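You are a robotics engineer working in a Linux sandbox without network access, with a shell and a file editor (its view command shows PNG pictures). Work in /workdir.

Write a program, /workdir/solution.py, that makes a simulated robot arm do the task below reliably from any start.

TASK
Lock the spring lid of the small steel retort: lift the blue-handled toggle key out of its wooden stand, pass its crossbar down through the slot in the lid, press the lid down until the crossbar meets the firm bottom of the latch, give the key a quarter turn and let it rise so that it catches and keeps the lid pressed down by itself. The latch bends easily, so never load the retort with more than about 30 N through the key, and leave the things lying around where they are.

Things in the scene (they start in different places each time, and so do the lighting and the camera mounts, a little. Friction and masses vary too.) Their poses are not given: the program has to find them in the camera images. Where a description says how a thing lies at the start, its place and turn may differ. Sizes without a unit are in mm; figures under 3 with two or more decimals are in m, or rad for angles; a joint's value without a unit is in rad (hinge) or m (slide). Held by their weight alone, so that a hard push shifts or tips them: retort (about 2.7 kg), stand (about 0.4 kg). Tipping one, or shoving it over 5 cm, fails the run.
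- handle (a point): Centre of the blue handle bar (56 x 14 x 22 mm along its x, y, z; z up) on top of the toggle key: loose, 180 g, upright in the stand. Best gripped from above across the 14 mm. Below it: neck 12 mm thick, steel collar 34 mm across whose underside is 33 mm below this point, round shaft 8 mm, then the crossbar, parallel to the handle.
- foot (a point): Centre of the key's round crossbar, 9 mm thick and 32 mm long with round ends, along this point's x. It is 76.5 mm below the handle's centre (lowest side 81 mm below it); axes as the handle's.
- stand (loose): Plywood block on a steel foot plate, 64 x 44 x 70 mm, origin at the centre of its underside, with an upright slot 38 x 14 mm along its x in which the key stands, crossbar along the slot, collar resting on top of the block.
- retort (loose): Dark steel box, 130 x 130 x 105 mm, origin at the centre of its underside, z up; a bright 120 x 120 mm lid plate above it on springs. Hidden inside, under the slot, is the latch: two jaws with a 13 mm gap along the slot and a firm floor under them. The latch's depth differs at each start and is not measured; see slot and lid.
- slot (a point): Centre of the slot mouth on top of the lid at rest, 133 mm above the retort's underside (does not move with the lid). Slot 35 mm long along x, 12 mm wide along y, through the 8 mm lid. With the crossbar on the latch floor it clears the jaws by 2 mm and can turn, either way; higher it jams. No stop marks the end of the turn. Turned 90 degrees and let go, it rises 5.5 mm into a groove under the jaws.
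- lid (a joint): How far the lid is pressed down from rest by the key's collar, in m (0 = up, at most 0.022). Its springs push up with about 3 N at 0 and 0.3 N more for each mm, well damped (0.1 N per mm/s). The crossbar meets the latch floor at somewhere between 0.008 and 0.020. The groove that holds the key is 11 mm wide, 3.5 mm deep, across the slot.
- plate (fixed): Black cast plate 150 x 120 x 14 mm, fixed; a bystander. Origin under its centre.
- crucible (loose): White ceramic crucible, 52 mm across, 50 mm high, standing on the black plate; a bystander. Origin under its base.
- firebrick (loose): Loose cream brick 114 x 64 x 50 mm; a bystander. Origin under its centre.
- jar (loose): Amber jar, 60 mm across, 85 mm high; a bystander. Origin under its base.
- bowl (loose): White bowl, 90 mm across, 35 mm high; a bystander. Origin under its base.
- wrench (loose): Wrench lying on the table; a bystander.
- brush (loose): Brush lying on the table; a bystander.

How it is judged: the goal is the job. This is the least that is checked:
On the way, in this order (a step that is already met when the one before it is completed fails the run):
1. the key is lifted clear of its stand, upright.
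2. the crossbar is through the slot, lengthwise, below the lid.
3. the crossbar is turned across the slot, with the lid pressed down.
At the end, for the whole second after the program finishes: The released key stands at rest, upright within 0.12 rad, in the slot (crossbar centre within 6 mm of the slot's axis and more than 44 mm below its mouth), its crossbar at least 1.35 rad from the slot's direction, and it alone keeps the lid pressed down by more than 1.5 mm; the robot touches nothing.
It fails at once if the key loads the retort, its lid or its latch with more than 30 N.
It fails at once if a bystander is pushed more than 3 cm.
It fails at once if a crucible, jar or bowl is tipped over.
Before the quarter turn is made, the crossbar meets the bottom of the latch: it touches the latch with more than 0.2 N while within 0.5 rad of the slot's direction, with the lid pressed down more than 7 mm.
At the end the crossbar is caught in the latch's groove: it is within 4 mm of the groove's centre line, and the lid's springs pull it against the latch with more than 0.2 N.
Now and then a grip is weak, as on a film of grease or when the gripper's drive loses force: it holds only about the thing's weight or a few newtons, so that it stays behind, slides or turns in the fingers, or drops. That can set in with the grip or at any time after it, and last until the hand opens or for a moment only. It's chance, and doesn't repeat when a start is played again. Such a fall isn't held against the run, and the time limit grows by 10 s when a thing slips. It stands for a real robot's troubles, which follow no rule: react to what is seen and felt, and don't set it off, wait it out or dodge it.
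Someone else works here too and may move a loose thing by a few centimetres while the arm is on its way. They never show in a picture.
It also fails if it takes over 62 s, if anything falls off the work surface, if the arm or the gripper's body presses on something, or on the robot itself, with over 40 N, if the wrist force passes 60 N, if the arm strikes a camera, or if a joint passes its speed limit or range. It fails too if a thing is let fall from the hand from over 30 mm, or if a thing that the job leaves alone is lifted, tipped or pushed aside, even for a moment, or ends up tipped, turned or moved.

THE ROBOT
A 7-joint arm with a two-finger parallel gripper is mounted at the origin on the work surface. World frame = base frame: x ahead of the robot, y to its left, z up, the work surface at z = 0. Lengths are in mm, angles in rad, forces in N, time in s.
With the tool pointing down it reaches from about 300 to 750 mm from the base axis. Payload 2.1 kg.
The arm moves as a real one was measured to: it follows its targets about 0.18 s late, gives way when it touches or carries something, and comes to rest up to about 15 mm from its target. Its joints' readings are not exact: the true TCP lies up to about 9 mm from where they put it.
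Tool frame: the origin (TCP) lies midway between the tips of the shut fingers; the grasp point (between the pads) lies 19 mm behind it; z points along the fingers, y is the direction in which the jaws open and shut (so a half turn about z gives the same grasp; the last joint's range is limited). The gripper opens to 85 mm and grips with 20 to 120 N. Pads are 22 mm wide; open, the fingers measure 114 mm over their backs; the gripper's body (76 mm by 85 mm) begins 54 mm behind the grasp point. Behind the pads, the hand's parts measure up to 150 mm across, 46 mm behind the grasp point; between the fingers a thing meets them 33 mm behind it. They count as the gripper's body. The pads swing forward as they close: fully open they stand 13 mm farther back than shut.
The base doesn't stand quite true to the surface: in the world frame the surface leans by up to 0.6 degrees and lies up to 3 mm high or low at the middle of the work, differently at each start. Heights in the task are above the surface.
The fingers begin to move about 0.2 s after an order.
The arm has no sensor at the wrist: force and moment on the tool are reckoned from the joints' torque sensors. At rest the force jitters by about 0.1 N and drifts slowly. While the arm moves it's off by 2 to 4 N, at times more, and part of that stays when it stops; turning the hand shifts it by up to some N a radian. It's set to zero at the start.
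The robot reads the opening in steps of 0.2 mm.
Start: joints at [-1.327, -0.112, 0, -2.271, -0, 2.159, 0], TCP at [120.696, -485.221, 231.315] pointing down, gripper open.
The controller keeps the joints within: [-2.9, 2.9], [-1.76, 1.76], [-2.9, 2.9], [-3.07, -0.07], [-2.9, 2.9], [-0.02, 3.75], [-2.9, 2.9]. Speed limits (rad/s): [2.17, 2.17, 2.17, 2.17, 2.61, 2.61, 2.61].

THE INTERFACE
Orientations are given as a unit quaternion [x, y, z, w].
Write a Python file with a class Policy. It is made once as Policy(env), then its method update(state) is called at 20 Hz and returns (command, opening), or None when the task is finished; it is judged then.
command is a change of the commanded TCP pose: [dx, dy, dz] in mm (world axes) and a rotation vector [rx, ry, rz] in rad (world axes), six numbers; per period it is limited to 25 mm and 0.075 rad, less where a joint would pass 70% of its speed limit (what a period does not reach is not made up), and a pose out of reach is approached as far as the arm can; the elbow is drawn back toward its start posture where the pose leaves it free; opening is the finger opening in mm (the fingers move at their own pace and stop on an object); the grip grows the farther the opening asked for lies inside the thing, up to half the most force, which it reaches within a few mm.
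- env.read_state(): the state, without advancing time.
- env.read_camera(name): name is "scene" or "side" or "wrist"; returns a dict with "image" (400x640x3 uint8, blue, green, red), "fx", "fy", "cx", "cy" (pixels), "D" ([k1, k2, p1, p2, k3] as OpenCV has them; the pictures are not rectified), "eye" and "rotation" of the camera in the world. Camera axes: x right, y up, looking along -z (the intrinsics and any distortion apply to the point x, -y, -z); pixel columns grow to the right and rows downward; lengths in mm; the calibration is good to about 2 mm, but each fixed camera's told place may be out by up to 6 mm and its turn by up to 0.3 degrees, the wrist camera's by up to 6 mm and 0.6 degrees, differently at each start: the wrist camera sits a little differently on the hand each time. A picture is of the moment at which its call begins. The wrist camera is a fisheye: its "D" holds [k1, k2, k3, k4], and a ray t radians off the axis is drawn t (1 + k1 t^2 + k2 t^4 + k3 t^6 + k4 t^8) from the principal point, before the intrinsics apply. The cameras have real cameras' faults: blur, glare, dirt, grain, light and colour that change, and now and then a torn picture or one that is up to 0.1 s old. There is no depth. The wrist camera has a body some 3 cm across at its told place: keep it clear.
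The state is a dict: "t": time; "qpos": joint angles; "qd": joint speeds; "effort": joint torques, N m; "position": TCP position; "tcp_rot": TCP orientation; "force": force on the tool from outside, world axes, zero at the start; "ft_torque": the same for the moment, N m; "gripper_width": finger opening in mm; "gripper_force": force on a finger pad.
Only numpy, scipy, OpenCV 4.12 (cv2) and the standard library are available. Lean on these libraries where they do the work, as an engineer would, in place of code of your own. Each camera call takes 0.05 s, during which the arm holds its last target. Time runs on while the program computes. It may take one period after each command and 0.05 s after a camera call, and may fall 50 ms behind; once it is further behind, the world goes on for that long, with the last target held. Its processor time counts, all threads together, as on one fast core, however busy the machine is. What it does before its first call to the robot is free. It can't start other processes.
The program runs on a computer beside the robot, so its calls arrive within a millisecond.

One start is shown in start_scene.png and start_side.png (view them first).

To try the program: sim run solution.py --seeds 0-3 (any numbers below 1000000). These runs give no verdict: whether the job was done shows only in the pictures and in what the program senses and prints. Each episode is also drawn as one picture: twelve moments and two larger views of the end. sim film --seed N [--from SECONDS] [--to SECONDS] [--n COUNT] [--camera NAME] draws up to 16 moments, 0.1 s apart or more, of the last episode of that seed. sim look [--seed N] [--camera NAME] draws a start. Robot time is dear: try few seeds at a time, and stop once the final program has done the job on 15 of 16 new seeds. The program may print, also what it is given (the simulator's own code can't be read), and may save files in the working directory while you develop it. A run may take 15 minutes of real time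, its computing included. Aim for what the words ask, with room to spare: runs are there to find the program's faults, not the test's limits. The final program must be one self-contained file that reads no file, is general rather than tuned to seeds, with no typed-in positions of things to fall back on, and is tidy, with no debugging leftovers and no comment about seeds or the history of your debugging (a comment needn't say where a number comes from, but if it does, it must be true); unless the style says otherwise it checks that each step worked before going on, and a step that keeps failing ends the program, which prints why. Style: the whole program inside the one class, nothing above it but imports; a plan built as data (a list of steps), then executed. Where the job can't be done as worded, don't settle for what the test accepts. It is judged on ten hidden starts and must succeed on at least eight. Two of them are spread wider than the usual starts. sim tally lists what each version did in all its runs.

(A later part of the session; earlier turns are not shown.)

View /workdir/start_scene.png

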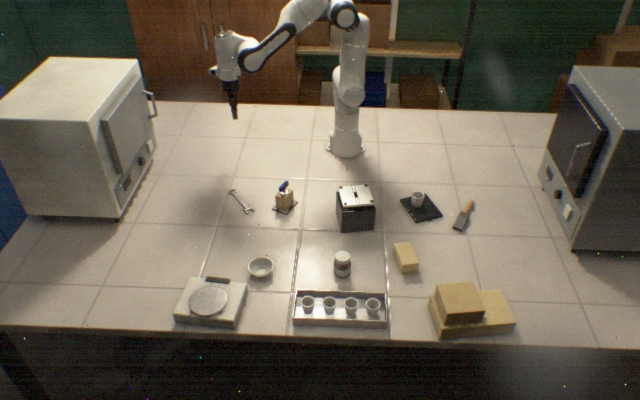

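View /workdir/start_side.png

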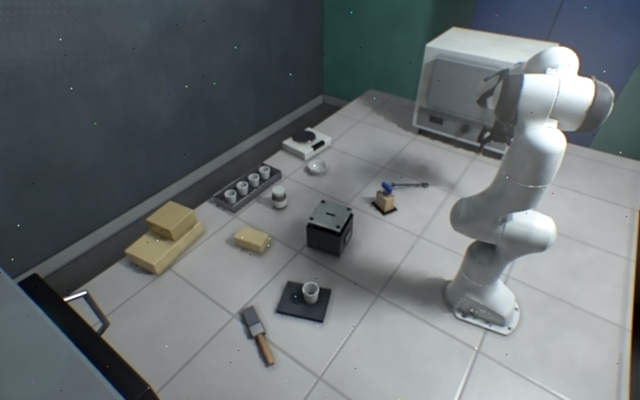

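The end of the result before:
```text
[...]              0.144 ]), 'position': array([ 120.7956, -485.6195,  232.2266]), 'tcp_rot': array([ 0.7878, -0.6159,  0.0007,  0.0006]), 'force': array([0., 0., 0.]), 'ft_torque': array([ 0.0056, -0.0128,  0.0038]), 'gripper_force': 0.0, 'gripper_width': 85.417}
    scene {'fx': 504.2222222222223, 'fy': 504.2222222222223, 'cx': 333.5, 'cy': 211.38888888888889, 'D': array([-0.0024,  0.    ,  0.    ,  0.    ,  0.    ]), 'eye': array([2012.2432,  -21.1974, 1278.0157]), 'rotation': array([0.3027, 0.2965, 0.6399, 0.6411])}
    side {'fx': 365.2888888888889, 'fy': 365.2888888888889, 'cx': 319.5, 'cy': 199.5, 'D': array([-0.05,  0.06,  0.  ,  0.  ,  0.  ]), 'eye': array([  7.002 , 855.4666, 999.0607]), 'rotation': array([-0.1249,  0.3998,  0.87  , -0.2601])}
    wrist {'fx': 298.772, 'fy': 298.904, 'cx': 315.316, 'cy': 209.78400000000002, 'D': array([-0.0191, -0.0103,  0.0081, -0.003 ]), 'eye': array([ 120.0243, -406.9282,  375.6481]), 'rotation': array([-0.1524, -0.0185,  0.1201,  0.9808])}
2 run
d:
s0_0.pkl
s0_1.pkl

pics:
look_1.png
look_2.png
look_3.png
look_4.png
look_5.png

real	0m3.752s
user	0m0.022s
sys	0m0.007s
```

```bash
cd /workdir; cat > lib.py <<'E'
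import numpy as np, cv2, pickle
from scipy.spatial.transform import Rotation as R
np.set_printoptions(precision=3,suppress=True,linewidth=160)
F=np.diag([1.,-1,-1])
def K(c): return np.array([[c['fx'],0,c['cx']],[0,c['fy'],c['cy']],[0,0,1]])
def proj(c,P):
    P=np.atleast_2d(P).astype(float); q=(P-c['eye'])@R.from_quat(c['rotation']).as_matrix()@F
    if len(c['D'])==4: return cv2.fisheye.projectPoints(q[None],np.zeros(3),np.zeros(3),K(c),c['D'])[0][0]
    return cv2.projectPoints(q,np.zeros(3),np.zeros(3),K(c),c['D'])[0][:,0]
def ray(c,uv):
    uv=np.array(uv,float).reshape(-1,1,2)
    n=(cv2.fisheye.undistortPoints if len(c['D'])==4 else cv2.undistortPoints)(uv,K(c),c['D'])[:,0]
    return np.c_[n,np.ones(len(n))]@F@R.from_quat(c['rotation']).as_matrix().T
def onz(c,uv,z):
    d=ray(c,uv); return c['eye']+d*((z-c['eye'][2])/d[:,2:])
def ortho(c,z,x0,x1,y0,y1,s):
    X,Y=np.meshgrid(np.arange(x0,x1,s),np.arange(y0,y1,s),indexing='ij')
    uv=proj(c,np.c_[X.ravel(),Y.ravel(),np.full(X.size,z)]).reshape(*X.shape,2).astype(np.float32)
    return cv2.remap(c['image'],uv[...,0],uv[...,1],cv2.INTER_CUBIC)
E
python3 -c "
from lib import *
r=[]
for i in (0,1):
    o=pickle.load(open(f'd/s0_{i}.pkl','rb'))
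    r.append(np.hstack([ortho(o[n],133,250,750,-350,350,1) for n in ('scene','side')]))
cv2.imwrite('m.png',np.vstack(r))
"
```

View /workdir/m.png

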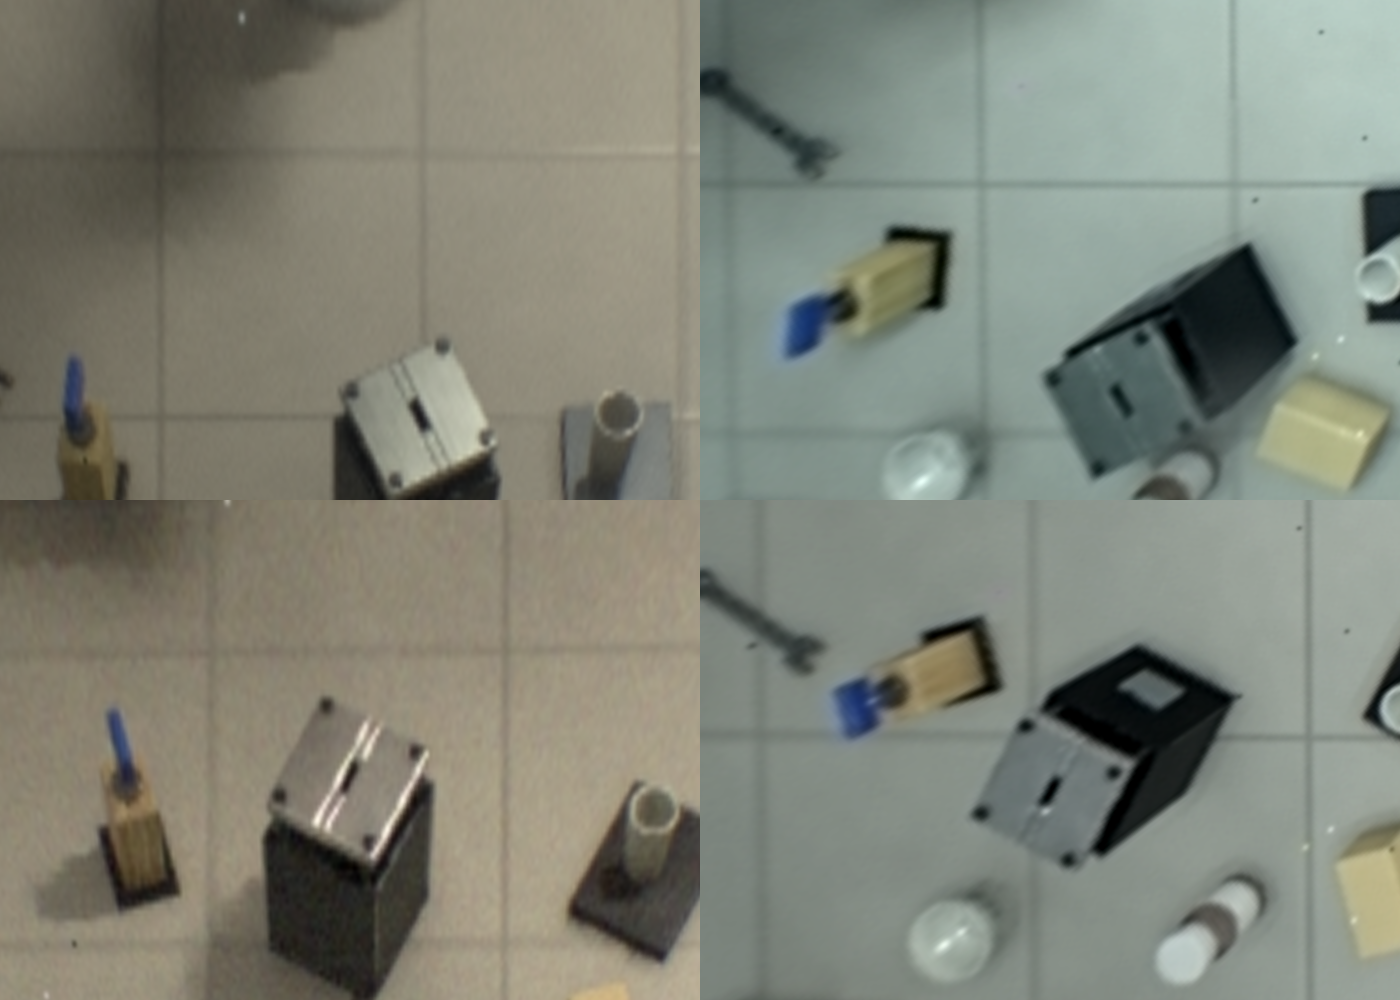

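```bash
cd /workdir; cat >> lib.py <<'E'
def coarse(cs):
    s=2.5;x0,x1,y0,y1=250,850,-450,450
    dark=0;blue=1
    for c in cs:
        g=np.log(cv2.cvtColor(ortho(c,133,x0,x1,y0,y1,s),cv2.COLOR_BGR2GRAY).astype(np.float32)+10)
        g=cv2.GaussianBlur(g,(0,0),.8)
        dark=dark+cv2.morphologyEx(g,cv2.MORPH_BLACKHAT,np.ones((9,9),np.uint8))
        im=ortho(c,105,x0,x1,y0,y1,s).astype(np.float32)
        b=np.clip((im[...,0]-np.maximum(im[...,1],im[...,2]))/(im.sum(2)/3+20)-.1,0,None)
        blue=blue*cv2.GaussianBlur(b,(0,0),2)
    dark=cv2.GaussianBlur(dark,(0,0),1);best=(0,)
    for a in np.arange(-np.pi/2,np.pi/2,.06):
        M=np.array([[np.cos(a),-np.sin(a)],[np.sin(a),np.cos(a)]]);sc=1
        for p in [(50,50),(50,-50),(-50,50),(-50,-50),(12,0),(-12,0),(0,0)]:
            d=M@p/s; sc=sc*cv2.warpAffine(dark,np.float32([[1,0,-d[1]],[0,1,-d[0]]]),dark.shape[::-1])
        i=np.unravel_index(sc.argmax(),sc.shape)
        if sc[i]>best[0]: best=(sc[i],x0+s*i[0],y0+s*i[1],a)
    i=np.unravel_index(blue.argmax(),blue.shape)
    w=np.argwhere(blue>.3*blue.max());w=w[np.hypot(*(w-i).T)<20];v=np.linalg.eigh(np.cov(w.T))[1][:,1]
    return best,(x0+s*w[:,0].mean(),y0+s*w[:,1].mean(),np.arctan(v[1]/v[0]))
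E
python3 -c "
from lib import *
for i in (0,1):
    o=pickle.load(open(f'd/s0_{i}.pkl','rb')); print(coarse([o['scene'],o['side']]))
"
(cat lib.py; cat <<'E'
class Policy:
    def __init__(s,env):
        s.env=env; s.log=[]; s.pics=[]; s.g=s.run(); s.open=85
    def update(s,st):
        s.st=st
        try: c=next(s.g)
        except StopIteration:
            pickle.dump((s.log,s.pics),open(f'/workdir/d/p1_{s.id}.pkl','wb')); return None
        s.log.append(dict(st,cp=s.p.copy(),cr=s.r.as_quat()))
        return c,s.open
    def snap(s,tag,n='wrist'):
        st=s.env.read_state();c=s.env.read_camera(n);s.pics.append((tag,c,st));return c
    def wait(s,n):
        for _ in range(n): yield np.zeros(6)
    def move(s,p,yaw,v=300):
        r=R.from_euler('z',yaw)*R.from_euler('x',np.pi);d=np.array(p)-s.p;w=(r*s.r.inv()).as_rotvec()
        n=int(max(np.linalg.norm(d)/v,np.linalg.norm(w)/.8,.3)*1.5*20)
        u=np.linspace(0,1,n+1);u=np.diff(3*u*u-2*u**3)
        for k in u:
            s.p=s.p+d*k;s.r=R.from_rotvec(w*k)*s.r
            yield np.r_[d*k,w*k]
    def run(s):
        s.p=np.array([120.696,-485.221,231.315]);s.r=R.from_euler('z',-1.327)*R.from_euler('x',np.pi)
        cs=[s.snap('start',n) for n in ('scene','side')];s.id=int(cs[0]['eye'][2]);s.snap('start')
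        (_,lx,ly,la),(kx,ky,ka)=coarse(cs);print(s.id,lx,ly,la,kx,ky,ka)
        yield from s.move([kx,ky,230],ka);yield from s.wait(15);s.snap('k230')
        yield from s.move([lx,ly,230],la);yield from s.wait(15);s.snap('l230')
        yield from s.move([lx,ly,200],la);yield from s.wait(15);s.snap('l200')
        yield from s.move([lx,ly,200],la+1.2);yield from s.wait(15);s.snap('l200r')
        yield from s.move([kx,ky,200],ka);
        yield from s.move([kx,ky,140],ka);yield from s.wait(15);s.snap('k140')
        for d in ([0,0,0],[3,0,0],[6,0,0],[0,0,0],[0,3,0],[0,6,0],[0,0,0]):
            yield from s.move(np.array([kx,ky,140])+d,ka);yield from s.wait(10)
        yield from s.move([kx,ky,90],ka);yield from s.wait(15);s.snap('k90')
        s.open=0;yield from s.wait(25);s.snap('grip')
        yield from s.move([kx,ky,220],ka,100);yield from s.wait(15);s.snap('lift')
        yield from s.move([lx,ly,220],la);yield from s.wait(15);s.snap('over');s.snap('over','scene');s.snap('over','side')
E
) > probe1.py; sim run probe1.py --seeds 0-1; ls d
```

```text
((np.float32(0.16676207), np.float64(657.5), np.float64(70.0), np.float64(0.46920367320510525)), (np.float64(599.7087378640776), np.float64(-282.71844660194176), np.float64(-0.0887046086991707)))
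((np.float32(1.4407182), np.float64(542.5), np.float64(-2.5), np.float64(-0.4907963267948956)), (np.float64(469.08415841584156), np.float64(-231.11386138613864), np.float64(0.22198228883375287)))
seed 0: ran (28.29 s, 0.24 s of it while the program computed)
  peaks (forces smoothed over 0.04 s; joint_speed as a share of its limit): {'wrist_N': 2.48, 'joint_speed': 0.51}
  printed:
    1330 542.5 -2.5 -0.4907963267948956 469.08415841584156 -231.11386138613864 0.22198228883375287
seed 1: ran (30.92 s, 0.23 s of it while the program computed)
  peaks (forces smoothed over 0.04 s; joint_speed as a share of its limit): {'wrist_N': 2.68, 'joint_speed': 0.3}
  printed:
    1278 657.5 70.0 0.46920367320510525 599.7087378640776 -282.71844660194176 -0.0887046086991707
seed 0 drawn, picture: /workdir/pics/film_4_0.png
seed 1 drawn, picture: /workdir/pics/film_4_1.png
2 run
p1_1278.pkl
p1_1330.pkl
s0_0.pkl
s0_1.pkl
```

```bash
cd /workdir; cat > sheet.py <<'E'
from lib import *
import sys
def gam(im): return (255*(im/255.)**.55).astype(np.uint8)
def sheet(ims,nc=3,out='m.png'):
    ims=list(ims)
    while len(ims)%nc: ims.append(np.zeros_like(ims[0]))
    cv2.imwrite(out,np.vstack([np.hstack(ims[i:i+nc]) for i in range(0,len(ims),nc)]))
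if __name__=='__main__':
    log,pics=pickle.load(open(sys.argv[1],'rb'))
    ims=[]
    for tag,c,st in pics:
        if len(c['D'])==4 and tag!='start':
            im=gam(c['image']);cv2.putText(im,f"{tag} {st['t']:.1f}",(5,20),0,.6,(0,255,255),2);ims.append(im)
    sheet(ims,out=sys.argv[2])
E
python3 sheet.py d/p1_1330.pkl a.png;python3 sheet.py d/p1_1278.pkl b.png
python3 -c "
from lib import *
for f in (1330,1278):
  log,pics=pickle.load(open(f'd/p1_{f}.pkl','rb'))
  for l in log[::6]: print('%.2f'%l['t'],l['cp'].round(1),(l['position']-l['cp']).round(1),(R.from_quat(l['tcp_rot'])*R.from_quat(l['cr']).inv()).as_rotvec(),l['force'].round(1),l['gripper_width'],round(l['gripper_force'],1))
"
```

View /workdir/a.png

View /workdir/b.png

```text
0.00 [ 121.  -485.   231.3] [-0.2 -0.6  0.9] [-0.002 -0.    -0.001] [0. 0. 0.] 85.417 0.0
0.69 [ 134.7 -475.   231.3] [-12.3 -10.2   1. ] [-0.002 -0.    -0.059] [-1.7  0.  -0.5] 84.959 0.0
0.99 [ 165.4 -452.6  231.1] [-22.1 -24.9   0.2] [-0.001  0.003 -0.131] [-0.   0.6 -1.1] 84.959 0.0
1.29 [ 208.4 -421.3  231. ] [-29.3 -32.6  -0.2] [-0.     0.009 -0.173] [-3.6 -1.1 -0.1] 84.959 0.0
1.59 [ 259.1 -384.3  230.8] [-34.8 -36.    0.6] [-0.006  0.017 -0.196] [-3.5  0.9 -0.5] 84.959 0.0
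1.89 [ 312.9 -345.   230.6] [-36.1 -35.8   0.8] [-0.008  0.018 -0.206] [-3.7  0.3 -0.6] 84.959 0.0
2.19 [ 365.1 -306.9  230.4] [-37.4 -30.7   0.5] [-0.011  0.018 -0.2  ] [-5.1 -1.9  0.3] 84.959 0.0
2.49 [ 411.2 -273.3  230.2] [-40.2 -21.6   1.8] [-0.021  0.014 -0.179] [-6.5 -2.9 -2.5] 84.959 0.0
2.79 [ 446.5 -247.6  230.1] [-33.6 -14.3   3.3] [-0.02   0.005 -0.144] [-7.  -2.7  0.2] 84.959 0.0
3.09 [ 466.4 -233.1  230. ] [-20.4  -5.5   2.1] [-0.01  -0.003 -0.094] [-7.9 -3.1 -1. ] 84.959 0.0
3.39 [ 469.1 -231.1  230. ] [-5.4  4.6  1.2] [-0.004 -0.007 -0.038] [-7.8 -3.9 -0.5] 84.959 0.0
3.69 [ 469.1 -231.1  230. ] [-3.4  4.7  1.1] [-0.002 -0.009 -0.029] [-8.6 -3.3 -1.4] 84.959 0.0
3.99 [ 469.1 -231.1  230. ] [-3.4  4.6  1.4] [-0.001 -0.01  -0.028] [-8.6 -3.2 -1. ] 84.959 0.0
4.34 [ 479.  -200.2  230. ] [-12.  -23.8   1.4] [-0.    -0.011  0.072] [-9.2 -4.8 -2.6] 84.959 0.0
4.64 [ 501.6 -130.   230. ] [-18.5 -56.7   1.3] [-0.001 -0.01   0.186] [-7.7 -6.  -1.7] 84.959 0.0
4.94 [525.9 -54.1 230. ] [-19.6 -54.8   0.9] [-0.003 -0.008  0.209] [-8.2 -2.1 -1.6] 84.959 0.0
5.24 [541.3  -6.4 230. ] [-16.  -29.3   2.2] [ 0.001 -0.014  0.138] [-5.5 -0.2 -2.3] 84.959 0.0
5.54 [542.5  -2.5 230. ] [-5.3  2.8  1.1] [ 0.011 -0.017  0.032] [-5.  -0.9 -1.5] 84.959 0.0
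5.84 [542.5  -2.5 230. ] [-3.6  1.7  0.5] [ 0.013 -0.015  0.012] [-4.8  0.  -1. ] 84.959 0.0
6.14 [542.5  -2.5 229. ] [-3.5  1.5  1.7] [ 0.013 -0.015  0.01 ] [-4.8 -0.2 -1.4] 84.959 0.0
6.49 [542.5  -2.5 203.8] [-4.2  1.9 23.1] [ 0.014 -0.008  0.009] [-5.6 -0.7  0.8] 84.959 0.0
6.79 [542.5  -2.5 200. ] [-1.   1.9  6.6] [0.018 0.005 0.009] [-6.6 -0.6 -0.8] 84.959 0.0
7.09 [542.5  -2.5 200. ] [-0.3  2.   2.6] [0.018 0.007 0.009] [-6.2  0.2 -0.2] 84.959 0.0
7.39 [542.5  -2.5 200. ] [-0.2  2.1  2.5] [0.017 0.007 0.008] [-5.5 -0.1 -0.1] 84.959 0.0
7.74 [542.5  -2.5 200. ] [-0.2  2.4  2.4] [ 0.015  0.008 -0.07 ] [-4.5  0.5 -0.9] 84.959 0.0
8.04 [542.5  -2.5 200. ] [-0.2  4.   2.4] [ 0.011  0.008 -0.163] [-4.4  0.1 -0.1] 84.959 0.0
8.34 [542.5  -2.5 200. ] [-0.1  3.6  2.3] [ 0.01   0.008 -0.21 ] [-6.6 -2.7  0.8] 84.959 0.0
8.64 [542.5  -2.5 200. ] [0.  3.6 2.3] [ 0.01   0.008 -0.225] [-7.6 -2.5  0.5] 84.959 0.0
8.94 [542.5  -2.5 200. ] [0.1 3.5 2.3] [ 0.01   0.007 -0.211] [-9.  -4.9 -0.2] 84.959 0.0
9.24 [542.5  -2.5 200. ] [0.1 3.4 2.3] [ 0.009  0.007 -0.167] [-8.  -5.3  0.2] 84.959 0.0
9.54 [542.5  -2.5 200. ] [0.1 3.1 2.3] [ 0.009  0.007 -0.093] [-7.2 -7.1 -1. ] 84.959 0.0
9.84 [542.5  -2.5 200. ] [0.1 2.9 2.3] [ 0.009  0.007 -0.036] [-6.7 -7.8  0.3] 84.959 0.0
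10.14 [542.5  -2.5 200. ] [0.1 2.8 2.3] [ 0.009  0.007 -0.029] [-7.4 -7.6  1. ] 84.959 0.0
10.49 [541.1  -7.  200. ] [1.5 7.2 2.2] [ 0.008  0.007 -0.019] [-7.3 -7.8  0.6] 84.959 0.0
10.79 [523.5 -61.8 200. ] [18.4 48.7  1.7] [0.007 0.007 0.074] [-7.1 -5.5 -0.3] 84.959 0.0
11.09 [ 496.7 -145.1  200. ] [29.6 63.5 -1.4] [0.006 0.013 0.123] [-7.3 -5.2 -0.2] 84.959 0.0
11.39 [ 474.5 -214.2  200. ] [22.7 45.   0.1] [0.007 0.01  0.096] [-6.6 -4.8 -1.2] 84.959 0.0
11.69 [ 469.1 -231.1  192.4] [5.5 5.3 8.1] [0.007 0.008 0.016] [-7.3 -5.4 -0. ] 84.959 0.0
11.99 [ 469.1 -231.1  142.1] [ 1.9 -0.9 45.5] [0.001 0.    0.002] [-7.  -4.1  0.2] 84.959 0.0
12.29 [ 469.1 -231.1  140. ] [-0.   0.2  2.9] [-0.003  0.012  0.006] [-7.8 -3.1 -1.6] 84.959 0.0
12.59 [ 469.1 -231.1  140. ] [ 0.6 -0.6 -0.1] [-0.004  0.011  0.005] [-6.9 -3.2  0.2] 84.959 0.0
12.94 [ 469.1 -231.1  140. ] [ 0.7 -0.4 -0.1] [-0.003  0.011  0.005] [-6.5 -3.6  0.2] 84.959 0.0
13.24 [ 469.1 -231.1  140. ] [ 0.8 -0.3 -0.2] [-0.002  0.01   0.005] [-6.5 -3.9  0.3] 84.959 0.0
13.54 [ 469.1 -231.1  140. ] [ 0.9 -0.1 -0.2] [-0.001  0.01   0.005] [-7.5 -3.7  0.3] 84.959 0.0
13.84 [ 469.2 -231.1  140. ] [ 0.8 -0.  -0.2] [-0.     0.01   0.005] [-7.  -4.1  0. ] 84.959 0.0
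14.14 [ 471.7 -231.1  140. ] [-1.5  0.3 -0.2] [0.    0.009 0.006] [-7.6 -3.4 -0.2] 84.959 0.0
14.44 [ 472.1 -231.1  140. ] [-1.2  1.1 -0.2] [0.    0.008 0.007] [-7.5 -4.5 -0.1] 84.959 0.0
14.74 [ 472.1 -231.1  140. ] [-1.1  1.2 -0.2] [0.001 0.008 0.007] [-7.8 -4.7 -0.4] 84.959 0.0
15.04 [ 474.3 -231.1  140. ] [-3.2  1.3 -0.2] [0.001 0.007 0.008] [-8.1 -4.7 -0.3] 84.959 0.0
15.34 [ 475.1 -231.1  140. ] [-3.3  2.2 -0.1] [0.001 0.006 0.009] [-7.9 -5.2 -0.3] 84.959 0.0
15.64 [ 475.1 -231.1  140. ] [-3.2  2.4 -0.1] [0.002 0.006 0.01 ] [-7.7 -5.4 -0.6] 84.959 0.0
15.94 [ 471.6 -231.1  140. ] [ 0.3  2.3 -0.1] [0.002 0.006 0.009] [-7.6 -4.4 -0.8] 84.959 0.0
16.24 [ 469.1 -231.1  140. ] [ 2.   0.7 -0.1] [0.002 0.006 0.006] [-7.6 -4.   0.2] 84.959 0.0
16.54 [ 469.1 -231.1  140. ] [ 1.8  0.2 -0.1] [0.002 0.006 0.005] [-8.1 -3.9 -0.2] 84.959 0.0
16.84 [ 469.1 -229.9  140. ] [ 1.9 -0.9 -0.1] [0.003 0.006 0.005] [-8.1 -3.6 -0.6] 84.959 0.0
17.14 [ 469.1 -228.1  140. ] [ 2.5 -1.2 -0.1] [0.003 0.006 0.008] [-7.6 -3.7  0.3] 84.959 0.0
17.44 [ 469.1 -228.1  140. ] [ 3.  -0.2 -0.2] [0.003 0.005 0.01 ] [-7.7 -5.3 -0.9] 84.959 0.0
17.74 [ 469.1 -227.3  140. ] [ 2.9 -1.2 -0.2] [0.003 0.005 0.01 ] [-8.5 -5.5 -1.8] 84.959 0.0
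18.04 [ 469.1 -225.1  140. ] [ 3.5 -2.3 -0.2] [0.003 0.005 0.012] [-6.  -4.7 -0.3] 84.959 0.0
18.34 [ 469.1 -225.1  140. ] [ 4.1 -1.  -0.2] [0.004 0.005 0.014] [-7.1 -5.5 -1.4] 84.959 0.0
18.64 [ 469.1 -225.9  140. ] [ 4.  -0.3 -0.2] [0.004 0.005 0.014] [-7.3 -5.4 -0.8] 84.959 0.0
18.94 [ 469.1 -230.9  140. ] [ 3.4  3.4 -0.2] [0.004 0.005 0.011] [-5.8 -5.6 -1.2] 84.959 0.0
19.24 [ 469.1 -231.1  140. ] [ 2.   0.6 -0.2] [0.004 0.005 0.005] [-7.1 -2.8 -0.7] 84.959 0.0
19.54 [ 469.1 -231.1  138.3] [1.9 0.5 1.6] [0.004 0.005 0.005] [-6.8 -3.  -1.1] 84.959 0.0
19.84 [ 469.1 -231.1   96.3] [ 2.1  0.4 39.3] [0.002 0.002 0.005] [-7.5 -3.2  0.4] 84.959 0.0
20.14 [ 469.1 -231.1   90. ] [0.2 1.  7.3] [0.002 0.006 0.005] [-7.3 -3.  -2. ] 84.959 0.0
20.44 [ 469.1 -231.1   90. ] [0.5 0.8 0.5] [0.003 0.007 0.005] [-6.7 -5.2 -1.3] 84.959 0.0
20.74 [ 469.1 -231.1   90. ] [0.6 0.8 0.5] [0.002 0.007 0.005] [-6.2 -5.2 -1.2] 84.959 0.0
21.09 [ 469.1 -231.1   90. ] [0.6 0.8 0.5] [0.003 0.007 0.005] [-6.2 -5.1 -0.9] 72.822 0.0
21.39 [ 469.1 -231.1   90. ] [ 1.5 -0.6  1. ] [0.    0.003 0.003] [-6.3 -6.6  1.9] 27.709 0.9
21.69 [ 469.1 -231.1   90. ] [ 2.  -1.   1.1] [-0.     0.     0.003] [-7.3 -3.5 -0.8] 13.053 62.7
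21.99 [ 469.1 -231.1   90. ] [ 2.  -0.8  1.1] [-0.     0.     0.003] [-6.4 -3.  -1.8] 13.74 14.8
22.34 [ 469.1 -231.1   98.7] [ 2.  -0.8 -7.6] [-0.     0.     0.003] [-6.3 -2.8 -1.9] 13.74 14.8
22.64 [ 469.1 -231.1  120.7] [  2.9  -0.5 -24.8] [-0.002 -0.003  0.004] [-7.6 -4.8 -3.5] 13.74 12.7
22.94 [ 469.1 -231.1  149.9] [  2.2   0.1 -29.6] [-0.002 -0.006  0.004] [-6.4 -4.7 -0.8] 10.534 0.0
23.24 [ 469.1 -231.1  180.1] [  2.6   0.5 -26.7] [-0.002 -0.01   0.005] [-7.8 -4.1 -0.1] 0.0 0.0
23.54 [ 469.1 -231.1  205.1] [  2.5   0.8 -22.2] [-0.001 -0.01   0.005] [-6.4 -4.5 -1. ] 0.0 0.0
23.84 [ 469.1 -231.1  219. ] [  2.4   0.9 -13.1] [-0.001 -0.011  0.005] [-6.7 -4.  -1.9] 0.0 0.0
24.14 [ 469.1 -231.1  220. ] [ 2.4  1.  -4.1] [-0.001 -0.011  0.005] [-6.1 -4.2 -1.6] 0.0 0.0
24.44 [ 469.1 -231.1  220. ] [ 2.2  1.1 -4. ] [-0.    -0.01   0.005] [-5.9 -5.1 -0.9] 0.0 0.0
24.74 [ 469.4 -230.1  220. ] [ 1.9  0.1 -4. ] [-0.    -0.01   0.008] [-6.2 -5.  -0.9] 0.0 0.0
25.09 [ 482.2 -190.3  220. ] [ -8.7 -34.6  -4.1] [-0.001 -0.009  0.113] [-7.4 -5.  -1. ] 0.0 0.0
25.39 [ 505.8 -116.8  220. ] [-13.2 -60.5  -3.7] [-0.001 -0.007  0.199] [-5.6 -5.1 -0.4] 0.0 0.0
25.69 [529.4 -43.3 220. ] [-14.6 -53.1  -3.5] [-0.003 -0.007  0.206] [-6.5 -2.4 -0.6] 0.0 0.0
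25.99 [542.2  -3.5 220. ] [-12.4 -24.    1.6] [-0.003 -0.017  0.121] [-6.9 -0.4  0.8] 0.0 0.0
26.29 [542.5  -2.5 220. ] [-4.5  1.6  1.1] [ 0.003 -0.016  0.028] [-5.7 -0.5 -2.4] 0.0 0.0
26.59 [542.5  -2.5 220. ] [-3.5 -0.3  0.4] [ 0.004 -0.015  0.014] [-6.6 -2.  -0.6] 0.0 0.0
0.00 [ 121.2 -485.   231.3] [-0.4 -0.6  0.9] [-0.002 -0.    -0.001] [0. 0. 0.] 85.417 0.0
0.68 [ 144.4 -475.2  231.2] [-20.9  -9.7   1. ] [-0.002  0.    -0.055] [ 0.1  0.7 -0.1] 84.959 0.0
0.97 [ 195.5 -453.6  231.1] [-39.5 -21.9   1.1] [-0.003  0.003 -0.119] [0.2 1.  1.2] 84.959 0.0
1.27 [ 265.8 -423.9  230.9] [-50.4 -27.7   1.1] [-0.007  0.009 -0.161] [ 1.   1.4 -0.2] 84.959 0.0
1.57 [ 346.4 -389.8  230.7] [-62.1 -22.5   1.2] [-0.013  0.013 -0.181] [ 0.9  2.1 -0.6] 84.959 0.0
1.88 [ 428.4 -355.1  230.5] [-65.7 -17.7   4.3] [-0.02   0.    -0.186] [2.  2.9 0.4] 84.959 0.0
2.17 [ 503.1 -323.5  230.3] [-58.5 -13.1   3.7] [-0.01  -0.02  -0.175] [ 1.7  3.4 -1. ] 84.959 0.0
2.48 [ 561.6 -298.8  230.1] [-47.6  -7.6   3.3] [-0.006 -0.021 -0.143] [ 2.   4.9 -0.6] 84.959 0.0
2.77 [ 595.1 -284.7  230. ] [-28.7   0.1   2.4] [-0.    -0.019 -0.092] [0.7 5.1 0.2] 84.959 0.0
3.08 [ 599.7 -282.7  230. ] [-5.5  8.6  1. ] [ 0.007 -0.018 -0.037] [1.4 5.6 0.9] 84.959 0.0
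3.38 [ 599.7 -282.7  230. ] [-2.9  4.5  0.8] [ 0.    -0.013 -0.027] [0.8 6.  0.4] 84.959 0.0
3.67 [ 599.7 -282.7  230. ] [-3.   2.5  0.9] [-0.009 -0.01  -0.024] [ 2.1  6.1 -0.7] 84.959 0.0
4.03 [ 604.2 -255.2  230. ] [ -6.8 -23.9   0.3] [-0.015 -0.006 -0.059] [-0.6  4.5 -0.7] 84.959 0.0
4.33 [ 615.4 -186.8  230. ] [ -3.  -57.2   0.1] [-0.015 -0.007 -0.105] [-0.5  4.5 -0. ] 84.959 0.0
4.62 [629.8 -98.8 230. ] [  0.1 -66.9  -1. ] [-0.008 -0.001 -0.122] [2.3 4.3 0.1] 84.959 0.0
4.92 [644.  -12.6 230. ] [ -1.6 -59.2   0.8] [ 0.001 -0.    -0.113] [ 1.5  5.4 -0.9] 84.959 0.0
5.22 [654.3  50.5 230. ] [ -7.9 -38.3   1.8] [ 0.007 -0.002 -0.084] [1.3 7.4 0. ] 84.959 0.0
5.53 [657.5  70.  230. ] [-9.3 -4.4  2.5] [ 0.012 -0.006 -0.034] [1.2 7.8 0.7] 84.959 0.0
5.83 [657.5  70.  230. ] [-5.5  3.7  1.1] [ 0.009 -0.009 -0.022] [0.6 5.9 0. ] 84.959 0.0
6.12 [657.5  70.  230. ] [-4.1 -0.5  0.8] [-0.    -0.01  -0.025] [ 0.1  7.3 -0.1] 84.959 0.0
6.47 [657.5  70.  217.5] [-3.6 -1.4 12.8] [-0.01  -0.011 -0.022] [ 0.1  7.5 -0.2] 84.959 0.0
6.78 [657.5  70.  200. ] [-2.8 -2.3 16.5] [-0.015 -0.    -0.021] [0.9 7.3 0.9] 84.959 0.0
7.08 [657.5  70.  200. ] [-0.2 -2.4  1.5] [-0.016  0.004 -0.02 ] [ 1.8  5.7 -0. ] 84.959 0.0
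7.38 [657.5  70.  200. ] [ 0.1 -2.   1.1] [-0.016  0.004 -0.02 ] [0.8 5.5 1. ] 84.959 0.0
7.72 [657.5  70.  200. ] [ 0.1 -2.   0.6] [-0.016  0.004 -0.047] [0.9 5.9 1. ] 84.959 0.0
8.03 [657.5  70.  200. ] [ 0.2 -1.9  0.5] [-0.017  0.003 -0.123] [1.3 6.1 0.6] 84.959 0.0
8.32 [657.5  70.  200. ] [ 0.2 -1.9  0.5] [-0.017  0.003 -0.183] [0.9 6.8 0.8] 84.959 0.0
8.62 [657.5  70.  200. ] [ 0.2 -1.9  0.5] [-0.017  0.002 -0.214] [-1.2  8.6  1.5] 84.959 0.0
8.93 [657.5  70.  200. ] [ 0.  -0.6  0.5] [-0.016  0.003 -0.216] [-1.2  7.6 -0.1] 84.959 0.0
9.22 [657.5  70.  200. ] [-0.   0.6  0.8] [-0.012  0.003 -0.188] [-1.9  8.5  0.3] 84.959 0.0
9.53 [657.5  70.  200. ] [0.  0.5 1. ] [-0.01   0.004 -0.13 ] [-3.3  8.2  0.6] 84.959 0.0
9.82 [657.5  70.  200. ] [0.  0.5 1. ] [-0.01   0.004 -0.048] [-4.7  6.8  0.4] 84.959 0.0
10.12 [657.5  70.  200. ] [0.  0.5 1. ] [-0.01   0.004 -0.024] [-4.3  6.5  0.2] 84.959 0.0
10.43 [657.5  70.  200. ] [ 0.2 -1.4  0.8] [-0.012  0.004 -0.021] [-3.3  6.9  0.8] 84.959 0.0
10.78 [656.5  64.1 200. ] [1.1 4.  0.4] [-0.014  0.005  0.008] [-2.9  7.4  0.9] 84.959 0.0
11.07 [653.1  43.1 200. ] [ 5.2 14.8 -0.2] [-0.011  0.007  0.087] [-3.   8.5  0.4] 84.959 0.0
11.38 [647.7  10.2 200. ] [10.8 22.7 -0.7] [-0.011  0.009  0.148] [-1.8  8.7 -0.1] 84.959 0.0
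11.68 [640.9 -31.2 200. ] [12.6 29.2 -0.3] [-0.013  0.01   0.184] [-2.2  8.4 -1.6] 84.959 0.0
11.97 [633.3 -78.  200. ] [12.7 31.1 -0. ] [-0.014  0.011  0.205] [-1.9  8.1  0.6] 84.959 0.0
12.28 [ 625.3 -126.7  200. ] [11.9 31.4  0.1] [-0.014  0.013  0.212] [-1.1  8.4  0.6] 84.959 0.0
12.57 [ 617.5 -174.   200. ] [10.  29.8  0.6] [-0.014  0.013  0.207] [-0.8  9.1  0.3] 84.959 0.0
12.88 [ 610.5 -216.6  200. ] [ 5.1 27.2  1.5] [-0.013  0.012  0.188] [ 0.4  6.5 -0. ] 84.959 0.0
13.18 [ 604.9 -251.1  200. ] [-2.  23.8  2.3] [-0.011  0.01   0.156] [0.5 6.5 0.1] 84.959 0.0
13.47 [ 601.1 -274.3  200. ] [-5.8 17.2  2.9] [-0.011  0.005  0.112] [2.1 6.7 0.1] 84.959 0.0
13.78 [ 599.7 -282.7  200. ] [-6.4  5.6  2. ] [-0.015  0.002  0.053] [ 3.3  5.4 -1.6] 84.959 0.0
14.07 [ 599.7 -282.7  155.6] [-7.   0.6 41.7] [-0.013  0.005  0.022] [1.  6.4 1.7] 84.959 0.0
14.38 [ 599.7 -282.7  140. ] [-1.6 -1.  12.5] [-0.013  0.013  0.021] [ 1.4  4.9 -2.2] 84.959 0.0
14.68 [ 599.7 -282.7  140. ] [-0.3 -1.3 -1.4] [-0.008  0.013  0.018] [2.2 6.3 0.1] 84.959 0.0
14.97 [ 599.7 -282.7  140. ] [ 0.5 -0.4 -1.7] [-0.002  0.01   0.016] [1.7 5.8 0.4] 84.959 0.0
15.32 [ 599.7 -282.7  140. ] [ 1.   0.6 -1.8] [0.003 0.007 0.014] [ 1.5  4.5 -0.5] 84.959 0.0
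15.62 [ 599.7 -282.7  140. ] [ 1.5  1.5 -1.8] [0.008 0.004 0.012] [ 1.2  4.  -0.8] 84.959 0.0
15.93 [ 599.7 -282.7  140. ] [ 1.9  2.2 -1.9] [0.012 0.002 0.011] [-0.2  5.4 -1.1] 84.959 0.0
16.23 [ 601.5 -282.7  140. ] [ 0.3  2.5 -1.9] [0.014 0.001 0.01 ] [-0.6  4.1  0.2] 84.959 0.0
16.52 [ 602.7 -282.7  140. ] [-0.5  3.5 -2. ] [0.014 0.001 0.01 ] [0.2 4.6 0. ] 84.959 0.0
16.82 [ 602.7 -282.7  140. ] [-0.3  3.9 -2.1] [0.014 0.001 0.01 ] [-0.4  4.4  0.8] 84.959 0.0
17.12 [ 604.  -282.7  140. ] [-1.6  3.8 -2.2] [0.014 0.002 0.01 ] [-0.4  4.9  1. ] 84.959 0.0
17.43 [ 605.7 -282.7  140. ] [-2.9  4.5 -2.2] [0.014 0.001 0.01 ] [0.7 4.8 0.3] 84.959 0.0
17.73 [ 605.7 -282.7  140. ] [-2.2  4.9 -1.7] [0.014 0.    0.011] [0.9 5.6 0.1] 84.959 0.0
18.02 [ 604.2 -282.7  140. ] [-0.7  4.7 -1.7] [0.014 0.    0.01 ] [0.9 5.8 0.4] 84.959 0.0
18.32 [ 599.7 -282.7  140. ] [ 3.2  3.6 -1.8] [0.014 0.001 0.01 ] [1.1 4.  1.1] 84.959 0.0
18.62 [ 599.7 -282.7  140. ] [ 2.5  2.1 -1.7] [0.014 0.001 0.008] [0.9 4.7 0.1] 84.959 0.0
18.93 [ 599.7 -282.3  140. ] [ 2.6  2.  -1.7] [0.014 0.001 0.01 ] [1.5 4.2 0.3] 84.959 0.0
19.23 [ 599.7 -279.8  140. ] [ 3.   0.2 -1.6] [0.014 0.    0.01 ] [1.9 3.7 0.5] 84.959 0.0
19.52 [ 599.7 -279.7  140. ] [ 3.9  1.9 -1.4] [0.014 0.    0.01 ] [ 2.6  3.1 -0.6] 84.959 0.0
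19.82 [ 599.7 -279.6  140. ] [ 3.9  1.7 -1.4] [0.014 0.    0.01 ] [ 2.   3.1 -0.6] 84.959 0.0
20.12 [ 599.7 -277.1  140. ] [ 4.1 -0.4 -1.3] [0.014 0.    0.01 ] [ 1.8  3.6 -0.7] 84.959 0.0
20.43 [ 599.7 -276.7  140. ] [ 5.   1.1 -1.1] [ 0.014 -0.     0.01 ] [ 2.1  4.8 -1.8] 84.959 0.0
20.73 [ 599.7 -276.7  140. ] [ 5.   1.2 -1. ] [ 0.014 -0.     0.01 ] [ 1.8  3.6 -0.8] 84.959 0.0
21.02 [ 599.7 -281.2  140. ] [ 4.8  5.2 -1. ] [ 0.013 -0.     0.009] [ 2.3  3.8 -0.3] 84.959 0.0
21.32 [ 599.7 -282.7  140. ] [ 3.   2.8 -1. ] [0.013 0.    0.004] [2.2 5.5 0.4] 84.959 0.0
21.62 [ 599.7 -282.7  140. ] [ 2.8  2.3 -1.1] [0.013 0.    0.003] [1.7 4.9 0.6] 84.959 0.0
21.93 [ 599.7 -282.7  110.9] [ 2.8  2.5 27.9] [ 0.013 -0.     0.004] [1.2 5.  1. ] 84.959 0.0
22.23 [ 599.7 -282.7   90. ] [ 1.5  2.7 18.9] [ 0.011 -0.     0.003] [2.6 4.7 0.7] 84.959 0.0
22.52 [ 599.7 -282.7   90. ] [ 1.4  2.7 -0.3] [0.012 0.003 0.003] [0.9 4.7 1.4] 84.959 0.0
22.82 [ 599.7 -282.7   90. ] [ 1.8  2.7 -0.1] [0.012 0.002 0.003] [1.4 5.5 0.8] 84.959 0.0
23.18 [ 599.7 -282.7   90. ] [ 1.8  2.7 -0.1] [0.012 0.002 0.003] [1.3 6.1 1.2] 84.959 0.0
23.48 [ 599.7 -282.7   90. ] [ 1.8  2.7 -0.1] [0.012 0.002 0.003] [1.5 6.1 1.2] 43.51 0.0
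23.77 [ 599.7 -282.7   90. ] [ 1.7 -0.6  0.7] [ 0.007 -0.001  0.003] [ 2.5  4.7 -0.1] 13.053 62.2
24.07 [ 599.7 -282.7   90. ] [ 1.9 -0.2  0.7] [ 0.007 -0.001  0.003] [ 2.5  4.1 -0.4] 13.053 62.2
24.43 [ 599.7 -282.7   94. ] [ 1.9 -0.2 -3.3] [ 0.007 -0.001  0.003] [ 2.6  4.1 -0.3] 13.053 62.2
24.73 [ 599.7 -282.7  112.3] [  2.4  -0.2 -20.4] [ 0.007 -0.003  0.003] [ 1.9  4.7 -2.2] 12.824 61.9
25.02 [ 599.7 -282.7  139.7] [  3.1   0.1 -29.9] [ 0.005 -0.01   0.004] [ 2.3  3.6 -2.2] 12.824 61.9
25.32 [ 599.7 -282.7  170.3] [  1.7   1.3 -29.9] [ 0.005 -0.011  0.005] [ 2.2  4.8 -2.2] 12.824 61.9
25.62 [ 599.7 -282.7  197.7] [  1.4   3.  -26.4] [ 0.008 -0.011  0.007] [ 1.9  4.2 -2.8] 12.824 61.9
25.93 [ 599.7 -282.7  216. ] [  1.4   3.4 -19.1] [ 0.009 -0.011  0.008] [ 2.4  5.5 -2.2] 12.824 61.9
26.23 [ 599.7 -282.7  220. ] [ 1.5  3.6 -8.4] [ 0.009 -0.011  0.009] [ 2.3  6.6 -2.6] 12.824 61.9
26.52 [ 599.7 -282.7  220. ] [ 1.4  3.7 -6.8] [ 0.01  -0.01   0.009] [ 2.6  4.8 -3. ] 12.824 61.9
26.82 [ 599.7 -282.7  220. ] [ 1.4  3.7 -6.8] [ 0.01  -0.01   0.009] [ 2.6  4.4 -2.7] 12.824 61.9
27.18 [ 602.9 -263.2  220. ] [ -1.5 -15.1  -6.8] [ 0.01  -0.01  -0.021] [ 2.   3.4 -2.4] 12.824 61.9
27.48 [ 613.2 -200.1  220. ] [ -0.8 -51.6  -5.9] [ 0.017 -0.011 -0.075] [ 1.4  1.9 -1.7] 12.824 61.9
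27.77 [ 627.4 -113.9  220. ] [  0.5 -62.8  -4.6] [ 0.025 -0.003 -0.094] [ 2.6  4.7 -0.9] 12.824 61.9
28.07 [641.8 -26.  220. ] [ -2.3 -58.   -3.3] [ 0.026  0.006 -0.093] [ 1.2  5.9 -1.7] 12.824 61.9
28.38 [653.   42.5 220. ] [ -7.9 -40.8  -2.3] [ 0.023  0.007 -0.067] [ 0.8  5.2 -2.5] 12.824 61.9
28.68 [657.5  70.  220. ] [-11.5 -10.8  -1.4] [ 0.018  0.003 -0.017] [ 0.6  7.4 -2.6] 12.824 61.9
28.98 [657.5  70.  220. ] [-7.4  4.8 -2.6] [ 0.019 -0.     0.006] [ 1.5  7.7 -2.4] 12.824 61.9
29.27 [657.5  70.  220. ] [-6.   0.7 -2.8] [ 0.014 -0.001  0.001] [ 0.8  7.5 -1.9] 12.824 61.9
```

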